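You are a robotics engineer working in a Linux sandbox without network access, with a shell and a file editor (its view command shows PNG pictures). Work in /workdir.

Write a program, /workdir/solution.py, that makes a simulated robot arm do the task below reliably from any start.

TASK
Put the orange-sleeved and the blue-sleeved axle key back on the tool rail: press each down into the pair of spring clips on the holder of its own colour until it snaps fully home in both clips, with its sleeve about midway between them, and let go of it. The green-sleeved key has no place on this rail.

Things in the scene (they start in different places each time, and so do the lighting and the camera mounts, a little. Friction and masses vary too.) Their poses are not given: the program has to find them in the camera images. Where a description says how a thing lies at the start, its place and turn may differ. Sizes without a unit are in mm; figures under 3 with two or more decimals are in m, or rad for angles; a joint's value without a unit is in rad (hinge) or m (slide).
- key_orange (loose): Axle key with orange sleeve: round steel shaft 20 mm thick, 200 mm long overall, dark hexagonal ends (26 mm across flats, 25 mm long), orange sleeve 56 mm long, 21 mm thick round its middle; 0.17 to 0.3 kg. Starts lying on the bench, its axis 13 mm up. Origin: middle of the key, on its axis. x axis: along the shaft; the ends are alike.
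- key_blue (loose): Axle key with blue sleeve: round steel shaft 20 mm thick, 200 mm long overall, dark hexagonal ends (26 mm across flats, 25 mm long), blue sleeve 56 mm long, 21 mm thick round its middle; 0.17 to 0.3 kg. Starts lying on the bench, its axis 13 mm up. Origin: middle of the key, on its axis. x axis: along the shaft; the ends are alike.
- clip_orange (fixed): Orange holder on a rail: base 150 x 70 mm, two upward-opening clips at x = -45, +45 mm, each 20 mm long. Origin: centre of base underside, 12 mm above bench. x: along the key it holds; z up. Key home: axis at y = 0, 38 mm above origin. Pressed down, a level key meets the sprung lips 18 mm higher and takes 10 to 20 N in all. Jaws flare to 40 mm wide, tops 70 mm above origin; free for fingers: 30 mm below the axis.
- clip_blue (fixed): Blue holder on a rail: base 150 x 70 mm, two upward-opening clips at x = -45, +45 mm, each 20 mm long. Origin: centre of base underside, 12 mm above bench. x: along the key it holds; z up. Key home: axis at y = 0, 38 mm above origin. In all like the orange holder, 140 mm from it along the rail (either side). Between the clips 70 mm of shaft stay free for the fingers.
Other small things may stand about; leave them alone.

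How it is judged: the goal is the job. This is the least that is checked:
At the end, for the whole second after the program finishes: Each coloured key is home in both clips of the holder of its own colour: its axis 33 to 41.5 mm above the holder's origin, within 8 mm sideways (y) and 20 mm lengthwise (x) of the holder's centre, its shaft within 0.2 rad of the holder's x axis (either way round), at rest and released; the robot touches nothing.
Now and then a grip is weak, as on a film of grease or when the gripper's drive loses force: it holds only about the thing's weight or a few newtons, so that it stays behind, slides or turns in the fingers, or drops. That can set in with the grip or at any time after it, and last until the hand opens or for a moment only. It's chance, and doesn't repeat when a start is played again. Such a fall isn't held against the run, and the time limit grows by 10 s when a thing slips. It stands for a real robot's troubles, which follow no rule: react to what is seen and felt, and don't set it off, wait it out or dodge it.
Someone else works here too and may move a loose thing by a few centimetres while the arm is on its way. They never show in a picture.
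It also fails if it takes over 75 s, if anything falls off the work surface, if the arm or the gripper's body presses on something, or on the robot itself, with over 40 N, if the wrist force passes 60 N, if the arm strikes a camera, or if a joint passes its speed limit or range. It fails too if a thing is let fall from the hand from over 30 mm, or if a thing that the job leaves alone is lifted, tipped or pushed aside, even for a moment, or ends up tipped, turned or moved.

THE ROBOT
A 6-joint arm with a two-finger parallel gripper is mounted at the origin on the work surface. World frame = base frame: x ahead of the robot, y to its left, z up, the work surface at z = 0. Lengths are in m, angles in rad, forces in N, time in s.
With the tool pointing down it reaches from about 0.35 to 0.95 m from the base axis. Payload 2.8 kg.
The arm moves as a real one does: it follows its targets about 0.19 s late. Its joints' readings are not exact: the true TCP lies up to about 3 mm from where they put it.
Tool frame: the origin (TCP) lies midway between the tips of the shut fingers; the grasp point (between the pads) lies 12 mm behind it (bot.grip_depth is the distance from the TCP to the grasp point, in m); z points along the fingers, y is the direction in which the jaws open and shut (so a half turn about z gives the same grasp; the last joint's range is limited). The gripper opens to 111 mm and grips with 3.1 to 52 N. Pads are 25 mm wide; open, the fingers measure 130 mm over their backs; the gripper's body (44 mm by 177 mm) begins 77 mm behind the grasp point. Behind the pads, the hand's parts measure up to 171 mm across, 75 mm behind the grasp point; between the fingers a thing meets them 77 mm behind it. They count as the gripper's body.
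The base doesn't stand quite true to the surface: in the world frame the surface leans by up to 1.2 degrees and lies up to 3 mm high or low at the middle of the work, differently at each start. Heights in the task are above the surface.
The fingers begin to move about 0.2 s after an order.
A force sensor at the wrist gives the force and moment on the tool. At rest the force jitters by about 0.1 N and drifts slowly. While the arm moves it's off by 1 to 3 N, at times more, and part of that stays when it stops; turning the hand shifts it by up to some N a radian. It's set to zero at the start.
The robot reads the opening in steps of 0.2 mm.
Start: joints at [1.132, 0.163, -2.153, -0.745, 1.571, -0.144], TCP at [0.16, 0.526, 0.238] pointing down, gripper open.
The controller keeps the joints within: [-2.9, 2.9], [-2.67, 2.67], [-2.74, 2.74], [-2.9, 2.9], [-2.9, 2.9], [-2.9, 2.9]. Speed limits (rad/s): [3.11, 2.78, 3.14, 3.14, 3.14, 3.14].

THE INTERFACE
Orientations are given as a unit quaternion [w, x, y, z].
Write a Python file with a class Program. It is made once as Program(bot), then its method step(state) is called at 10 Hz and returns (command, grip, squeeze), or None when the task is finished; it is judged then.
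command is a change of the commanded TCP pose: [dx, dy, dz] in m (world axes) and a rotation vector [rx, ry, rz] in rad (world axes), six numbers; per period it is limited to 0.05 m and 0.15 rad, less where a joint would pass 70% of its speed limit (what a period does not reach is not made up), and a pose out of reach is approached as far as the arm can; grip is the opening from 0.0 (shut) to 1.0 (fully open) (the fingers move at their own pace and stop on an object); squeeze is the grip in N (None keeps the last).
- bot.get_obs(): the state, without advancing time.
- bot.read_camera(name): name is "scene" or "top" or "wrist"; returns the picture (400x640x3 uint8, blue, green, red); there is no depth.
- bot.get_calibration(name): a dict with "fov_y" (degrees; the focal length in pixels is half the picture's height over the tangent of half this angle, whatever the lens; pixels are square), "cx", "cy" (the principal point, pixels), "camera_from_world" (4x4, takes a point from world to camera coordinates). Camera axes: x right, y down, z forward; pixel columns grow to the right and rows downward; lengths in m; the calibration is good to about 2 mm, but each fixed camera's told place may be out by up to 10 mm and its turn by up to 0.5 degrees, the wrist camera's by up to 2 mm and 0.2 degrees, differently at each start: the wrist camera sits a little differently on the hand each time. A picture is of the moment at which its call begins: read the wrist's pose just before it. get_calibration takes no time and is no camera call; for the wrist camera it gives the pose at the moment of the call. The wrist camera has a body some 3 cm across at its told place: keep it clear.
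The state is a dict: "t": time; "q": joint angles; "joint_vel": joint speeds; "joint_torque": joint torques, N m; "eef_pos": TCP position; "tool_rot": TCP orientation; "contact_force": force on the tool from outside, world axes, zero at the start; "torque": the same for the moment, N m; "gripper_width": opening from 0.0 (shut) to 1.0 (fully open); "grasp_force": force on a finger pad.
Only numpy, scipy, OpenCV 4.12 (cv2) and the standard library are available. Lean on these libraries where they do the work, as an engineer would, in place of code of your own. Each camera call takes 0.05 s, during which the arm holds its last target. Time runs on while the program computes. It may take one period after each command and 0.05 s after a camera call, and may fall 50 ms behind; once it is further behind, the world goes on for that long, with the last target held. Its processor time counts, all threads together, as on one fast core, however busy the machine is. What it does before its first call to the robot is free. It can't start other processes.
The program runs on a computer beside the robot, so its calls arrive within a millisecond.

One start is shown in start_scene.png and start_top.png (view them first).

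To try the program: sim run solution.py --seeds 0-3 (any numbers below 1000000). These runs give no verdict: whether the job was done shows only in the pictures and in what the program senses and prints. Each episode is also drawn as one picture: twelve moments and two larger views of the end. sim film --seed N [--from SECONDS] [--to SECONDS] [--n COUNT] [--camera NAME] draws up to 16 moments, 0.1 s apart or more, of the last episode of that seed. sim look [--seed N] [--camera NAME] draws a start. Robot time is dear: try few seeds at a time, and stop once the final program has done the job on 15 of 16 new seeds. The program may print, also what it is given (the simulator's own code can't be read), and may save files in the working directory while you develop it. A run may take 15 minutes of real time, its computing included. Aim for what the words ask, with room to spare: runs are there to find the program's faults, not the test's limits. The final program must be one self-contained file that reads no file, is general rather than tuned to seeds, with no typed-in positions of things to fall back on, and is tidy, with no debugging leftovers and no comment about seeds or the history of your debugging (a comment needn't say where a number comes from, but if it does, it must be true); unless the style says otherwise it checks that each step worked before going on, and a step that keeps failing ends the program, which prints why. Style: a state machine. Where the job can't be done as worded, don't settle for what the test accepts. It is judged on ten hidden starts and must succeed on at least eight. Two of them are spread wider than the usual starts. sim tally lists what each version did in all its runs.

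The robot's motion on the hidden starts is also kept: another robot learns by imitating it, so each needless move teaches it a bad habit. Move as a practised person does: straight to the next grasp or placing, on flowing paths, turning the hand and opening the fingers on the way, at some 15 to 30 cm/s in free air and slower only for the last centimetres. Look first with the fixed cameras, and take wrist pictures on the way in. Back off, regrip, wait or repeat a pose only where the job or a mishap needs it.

View /workdir/start_scene.png

View /workdir/start_top.png

```bash
cd /workdir; ls -la; sim --help; sim run --help; sim look --help; sim film --help; nproc; python3 -V
```

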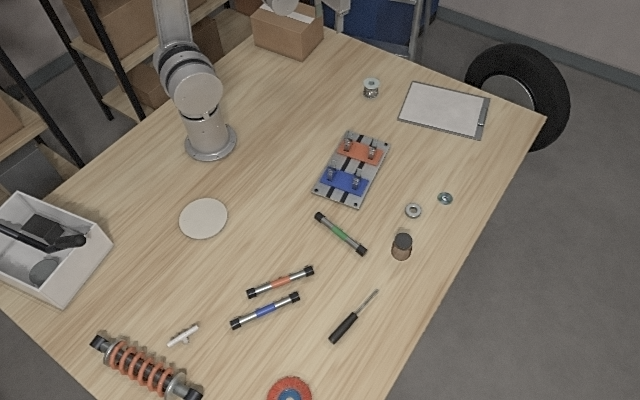

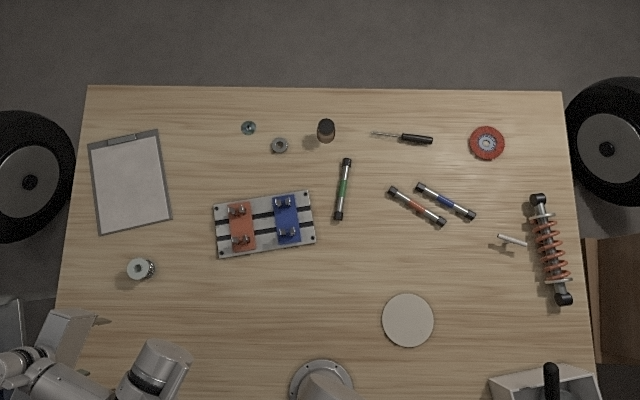

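```text
total 724
drwxr-xr-x  3 agent agent   4096 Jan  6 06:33 .
drwxr-xr-x 23 root  root    4096 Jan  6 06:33 ..
drwxr-xr-x  2 agent agent   4096 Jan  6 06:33 pics
-rw-r--r--  1 agent agent 373765 Jan  1  1970 start_scene.png
-rw-r--r--  1 agent agent 351031 Jan  1  1970 start_top.png
usage: sim [-h] {run,look,film,tally} ...

positional arguments:
  {run,look,film,tally}

options:
  -h, --help            show this help message and exit
usage: sim run [-h] [--seeds SEEDS] [--film] program

positional arguments:
  program

options:
  -h, --help     show this help message and exit
  --seeds SEEDS
  --film
usage: sim look [-h] [--seed SEED] [--camera CAMERA]

options:
  -h, --help       show this help message and exit
  --seed SEED
  --camera CAMERA
usage: sim film [-h] [--seed SEED] [--from START] [--to STOP] [--n N]
                [--camera CAMERA]

options:
  -h, --help       show this help message and exit
  --seed SEED
  --from START
  --to STOP
  --n N
  --camera CAMERA
4
Python 3.13.15
```

```bash
cd /workdir; for s in 0 1 2 3 4 5; do sim look --seed $s --camera top; done; sim look --seed 0 --camera wrist; sim look --seed 0; ls pics; sim tally
```

```text
picture: /workdir/pics/look_1.png
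picture: /workdir/pics/look_2.png
picture: /workdir/pics/look_3.png
picture: /workdir/pics/look_4.png
picture: /workdir/pics/look_5.png
picture: /workdir/pics/look_6.png
picture: /workdir/pics/look_7.png
picture: /workdir/pics/look_8.png
look_1.png
look_2.png
look_3.png
look_4.png
look_5.png
look_6.png
look_7.png
look_8.png
no runs yet
```

```bash
cd /workdir; python3 -c "
import cv2,numpy as np
im=[cv2.imread(f'pics/look_{i}.png') for i in range(1,9)]
print([i.shape for i in im])
im=[cv2.resize(i,(640,400)) for i in im]
cv2.imwrite('m.png',np.vstack([np.hstack(im[i:i+2]) for i in range(0,8,2)]))"
```

View /workdir/m.png

```text
[(400, 640, 3), (400, 640, 3), (400, 640, 3), (400, 640, 3), (400, 640, 3), (400, 640, 3), (400, 640, 3), (400, 640, 3)]
```

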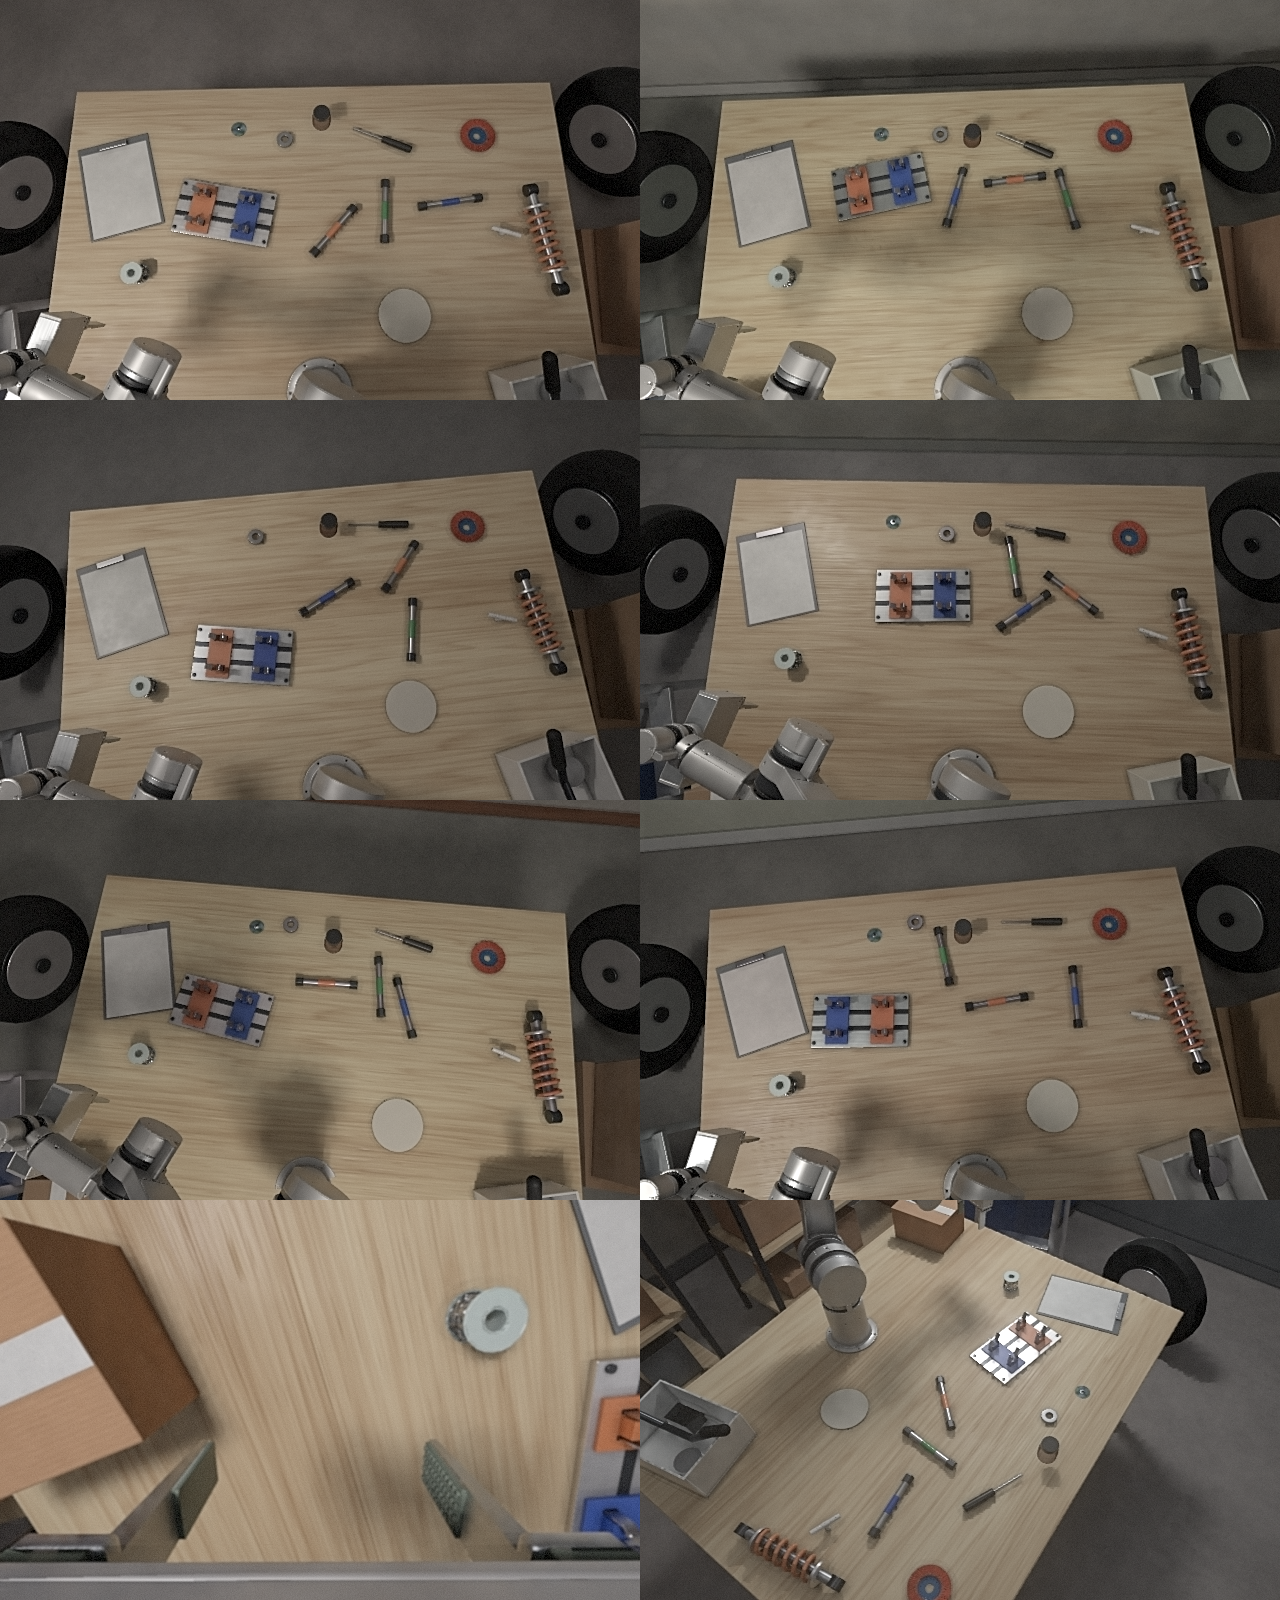

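```bash
cd /workdir; mkdir -p data; cat > probe0.py <<'E'
import numpy as np, cv2, pickle, os, time
class Program:
    def __init__(s,bot):
        s.bot=bot
        d={}
        for n in ('top','scene','wrist'):
            d[n]=(bot.get_calibration(n),bot.read_camera(n))
        d['obs']=bot.get_obs()
        k=len([f for f in os.listdir('data') if f.startswith('s0_')])
        pickle.dump(d,open(f'data/s0_{time.time_ns()}.pkl','wb'))
        np.set_printoptions(precision=4,suppress=True)
        print({n:d[n][0] for n in ('top','scene','wrist')}, d['obs'], bot.grip_depth, [a for a in dir(bot) if a[0]!='_'])
    def step(s,st): return None
E
sim run probe0.py --seeds 0-0; ls data
```

```text
seed 0: ran (1.45 s)
  peaks (forces smoothed over 0.04 s; joint_speed as a share of its limit): {'wrist_N': 0.02, 'joint_speed': 0.0}
  printed:
    {'top': {'fov_y': 55.58087580996991, 'cx': 319.7059048264485, 'cy': 208.28999327825468, 'camera_from_world': array([[-0.0277, -0.9995, -0.0136,  0.0038],
           [-0.9765,  0.03  , -0.2134,  0.5273],
           [ 0.2138,  0.0074, -0.9769,  1.0803],
           [ 0.    ,  0.    ,  0.    ,  1.    ]])}, 'scene': {'fov_y': 47.503809338582876, 'cx': 328.7805570179343, 'cy': 194.36226615862418, 'camera_from_world': array([[ 0.8231,  0.5679,  0.0061, -0.4246],
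           [ 0.4685, -0.6729, -0.5724, -0.2058],
           [-0.321 ,  0.474 , -0.8199,  1.6682],
           [ 0.    ,  0.    ,  0.    ,  1.    ]])}, 'wrist': {'fov_y': 62.270215279271945, 'cx': 319.99875499637596, 'cy': 199.19558221607184, 'camera_from_world': array([[ 0.9565, -0.2916, -0.0005,  0.0003],
           [-0.2787, -0.9147,  0.2927,  0.4874],
           [-0.0858, -0.2798, -0.9562,  0.5685],
           [ 0.    ,  0.    ,  0.    ,  1.    ]])}} {'t': 0.15, 'q': array([ 1.1316,  0.1631, -2.1538, -0.7445,  1.5708, -0.1443]), 'joint_vel': array([ 0.0007, -0.0016, -0.0032,  0.0004,  0.0009, -0.0005]), 'joint_torque': array([ -0.0416, -23.0932,  23.0676,  -4.3522,  -0.002 ,  -0.0028]), 'eef_pos': array([0.1596, 0.5259, 0.2378]), 'tool_rot': array([ 0.0004,  0.8033,  0.5956, -0.0007]), 'contact_force': array([-0.0193,  0.1032, -0.0793]), 'torque': array([ 0.0179, -0.0072, -0.0063]), 'grasp_force': 0.0, 'gripper_width': 0.9998377793799567} 0.0115 ['PlanningError', 'get_calibration', 'get_obs', 'grip_depth', 'read_camera']
1 run
s0_1799217262778355793.pkl
```

```bash
cd /workdir; sim run probe0.py --seeds 1-11 | grep -c ran; cat > a.py <<'E'
import pickle,glob,numpy as np,cv2
from scipy.spatial.transform import Rotation as R
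np.set_printoptions(precision=4,suppress=True)
ims=[]
for f in sorted(glob.glob('data/s0_*')):
    d=pickle.load(open(f,'rb'));o=d['obs']
    T=np.eye(4);T[:3,:3]=R.from_quat(o['tool_rot'],scalar_first=True).as_matrix();T[:3,3]=o['eef_pos']
    X=np.linalg.inv(T)@np.linalg.inv(d['wrist'][0]['camera_from_world'])
    print(X[:3,3],X[:3,2],X[:3,0],d['wrist'][0]['fov_y'],np.linalg.inv(d['top'][0]['camera_from_world'])[:3,3],np.linalg.inv(d['scene'][0]['camera_from_world'])[:3,3])
    ims.append(np.hstack([d['top'][1],d['scene'][1]]))
print(T)
cv2.imwrite('m.png',np.vstack(ims[6:10]))
cv2.imwrite('m2.png',np.vstack([np.hstack([cv2.resize(i[110:290,150:500],None,fx=2,fy=2,interpolation=cv2.INTER_CUBIC) for i in ims[k:k+2]]) for k in (0,2,8,10)]))
E
python3 a.py
```

View /workdir/m.png

View /workdir/m2.png

```text
11
[ 0.0827  0.0006 -0.1632] [-0.2911 -0.0006  0.9567] [-0.001   1.      0.0003] 62.270215279271945 [ 0.2841 -0.0199  1.1679] [ 0.9813 -0.6881  1.2526]
[ 0.0827  0.0007 -0.1633] [-0.2911 -0.0006  0.9567] [-0.0011  1.      0.0003] 62.270215279271945 [0.272  0.0036 1.1916] [ 0.9945 -0.6819  1.2312]
[ 0.0827  0.0007 -0.1633] [-0.2911 -0.0006  0.9567] [-0.0011  1.      0.0003] 62.270215279271945 [ 0.2771 -0.0044  1.1908] [ 1.0112 -0.651   1.2437]
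[ 0.0827  0.0007 -0.1633] [-0.2911 -0.0006  0.9567] [-0.0011  1.      0.0002] 62.270215279271945 [ 0.2651 -0.0032  1.1859] [ 0.9747 -0.6864  1.2441]
[ 0.0827  0.0006 -0.1633] [-0.2911 -0.0006  0.9567] [-0.0011  1.      0.0003] 62.270215279271945 [0.2809 0.0064 1.1872] [ 1.0055 -0.693   1.2082]
[ 0.0827  0.0007 -0.1633] [-0.2912 -0.0006  0.9567] [-0.0012  1.      0.0002] 62.270215279271945 [ 0.2737 -0.0045  1.173 ] [ 0.9896 -0.705   1.2289]
[ 0.0827  0.0007 -0.1633] [-0.2911 -0.0006  0.9567] [-0.0011  1.      0.0003] 62.270215279271945 [ 0.2461 -0.0254  1.1669] [ 0.9627 -0.7077  1.2104]
[ 0.0827  0.0007 -0.1633] [-0.2911 -0.0005  0.9567] [-0.0011  1.      0.0002] 62.270215279271945 [ 0.3155 -0.0134  1.1843] [ 1.0012 -0.6809  1.243 ]
[ 0.0827  0.0006 -0.1633] [-0.2911 -0.0006  0.9567] [-0.0011  1.      0.0003] 62.270215279271945 [0.3034 0.0124 1.1837] [ 1.0249 -0.6705  1.213 ]
[ 0.0827  0.0006 -0.1633] [-0.2911 -0.0006  0.9567] [-0.0011  1.      0.0003] 62.270215279271945 [0.2922 0.0139 1.1922] [ 1.0025 -0.6561  1.2261]
[ 0.0827  0.0006 -0.1633] [-0.2912 -0.0005  0.9567] [-0.001   1.      0.0003] 62.270215279271945 [ 0.3167 -0.0173  1.1986] [ 1.0008 -0.6749  1.2307]
[ 0.0827  0.0007 -0.1632] [-0.2912 -0.0006  0.9567] [-0.0011  1.      0.0003] 62.270215279271945 [0.2588 0.0034 1.1907] [ 0.9652 -0.6485  1.2448]
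[[ 0.2905  0.9569 -0.0007  0.1596]
 [ 0.9569 -0.2905 -0.0014  0.5259]
 [-0.0016 -0.0002 -1.      0.2379]
 [ 0.      0.      0.      1.    ]]
```

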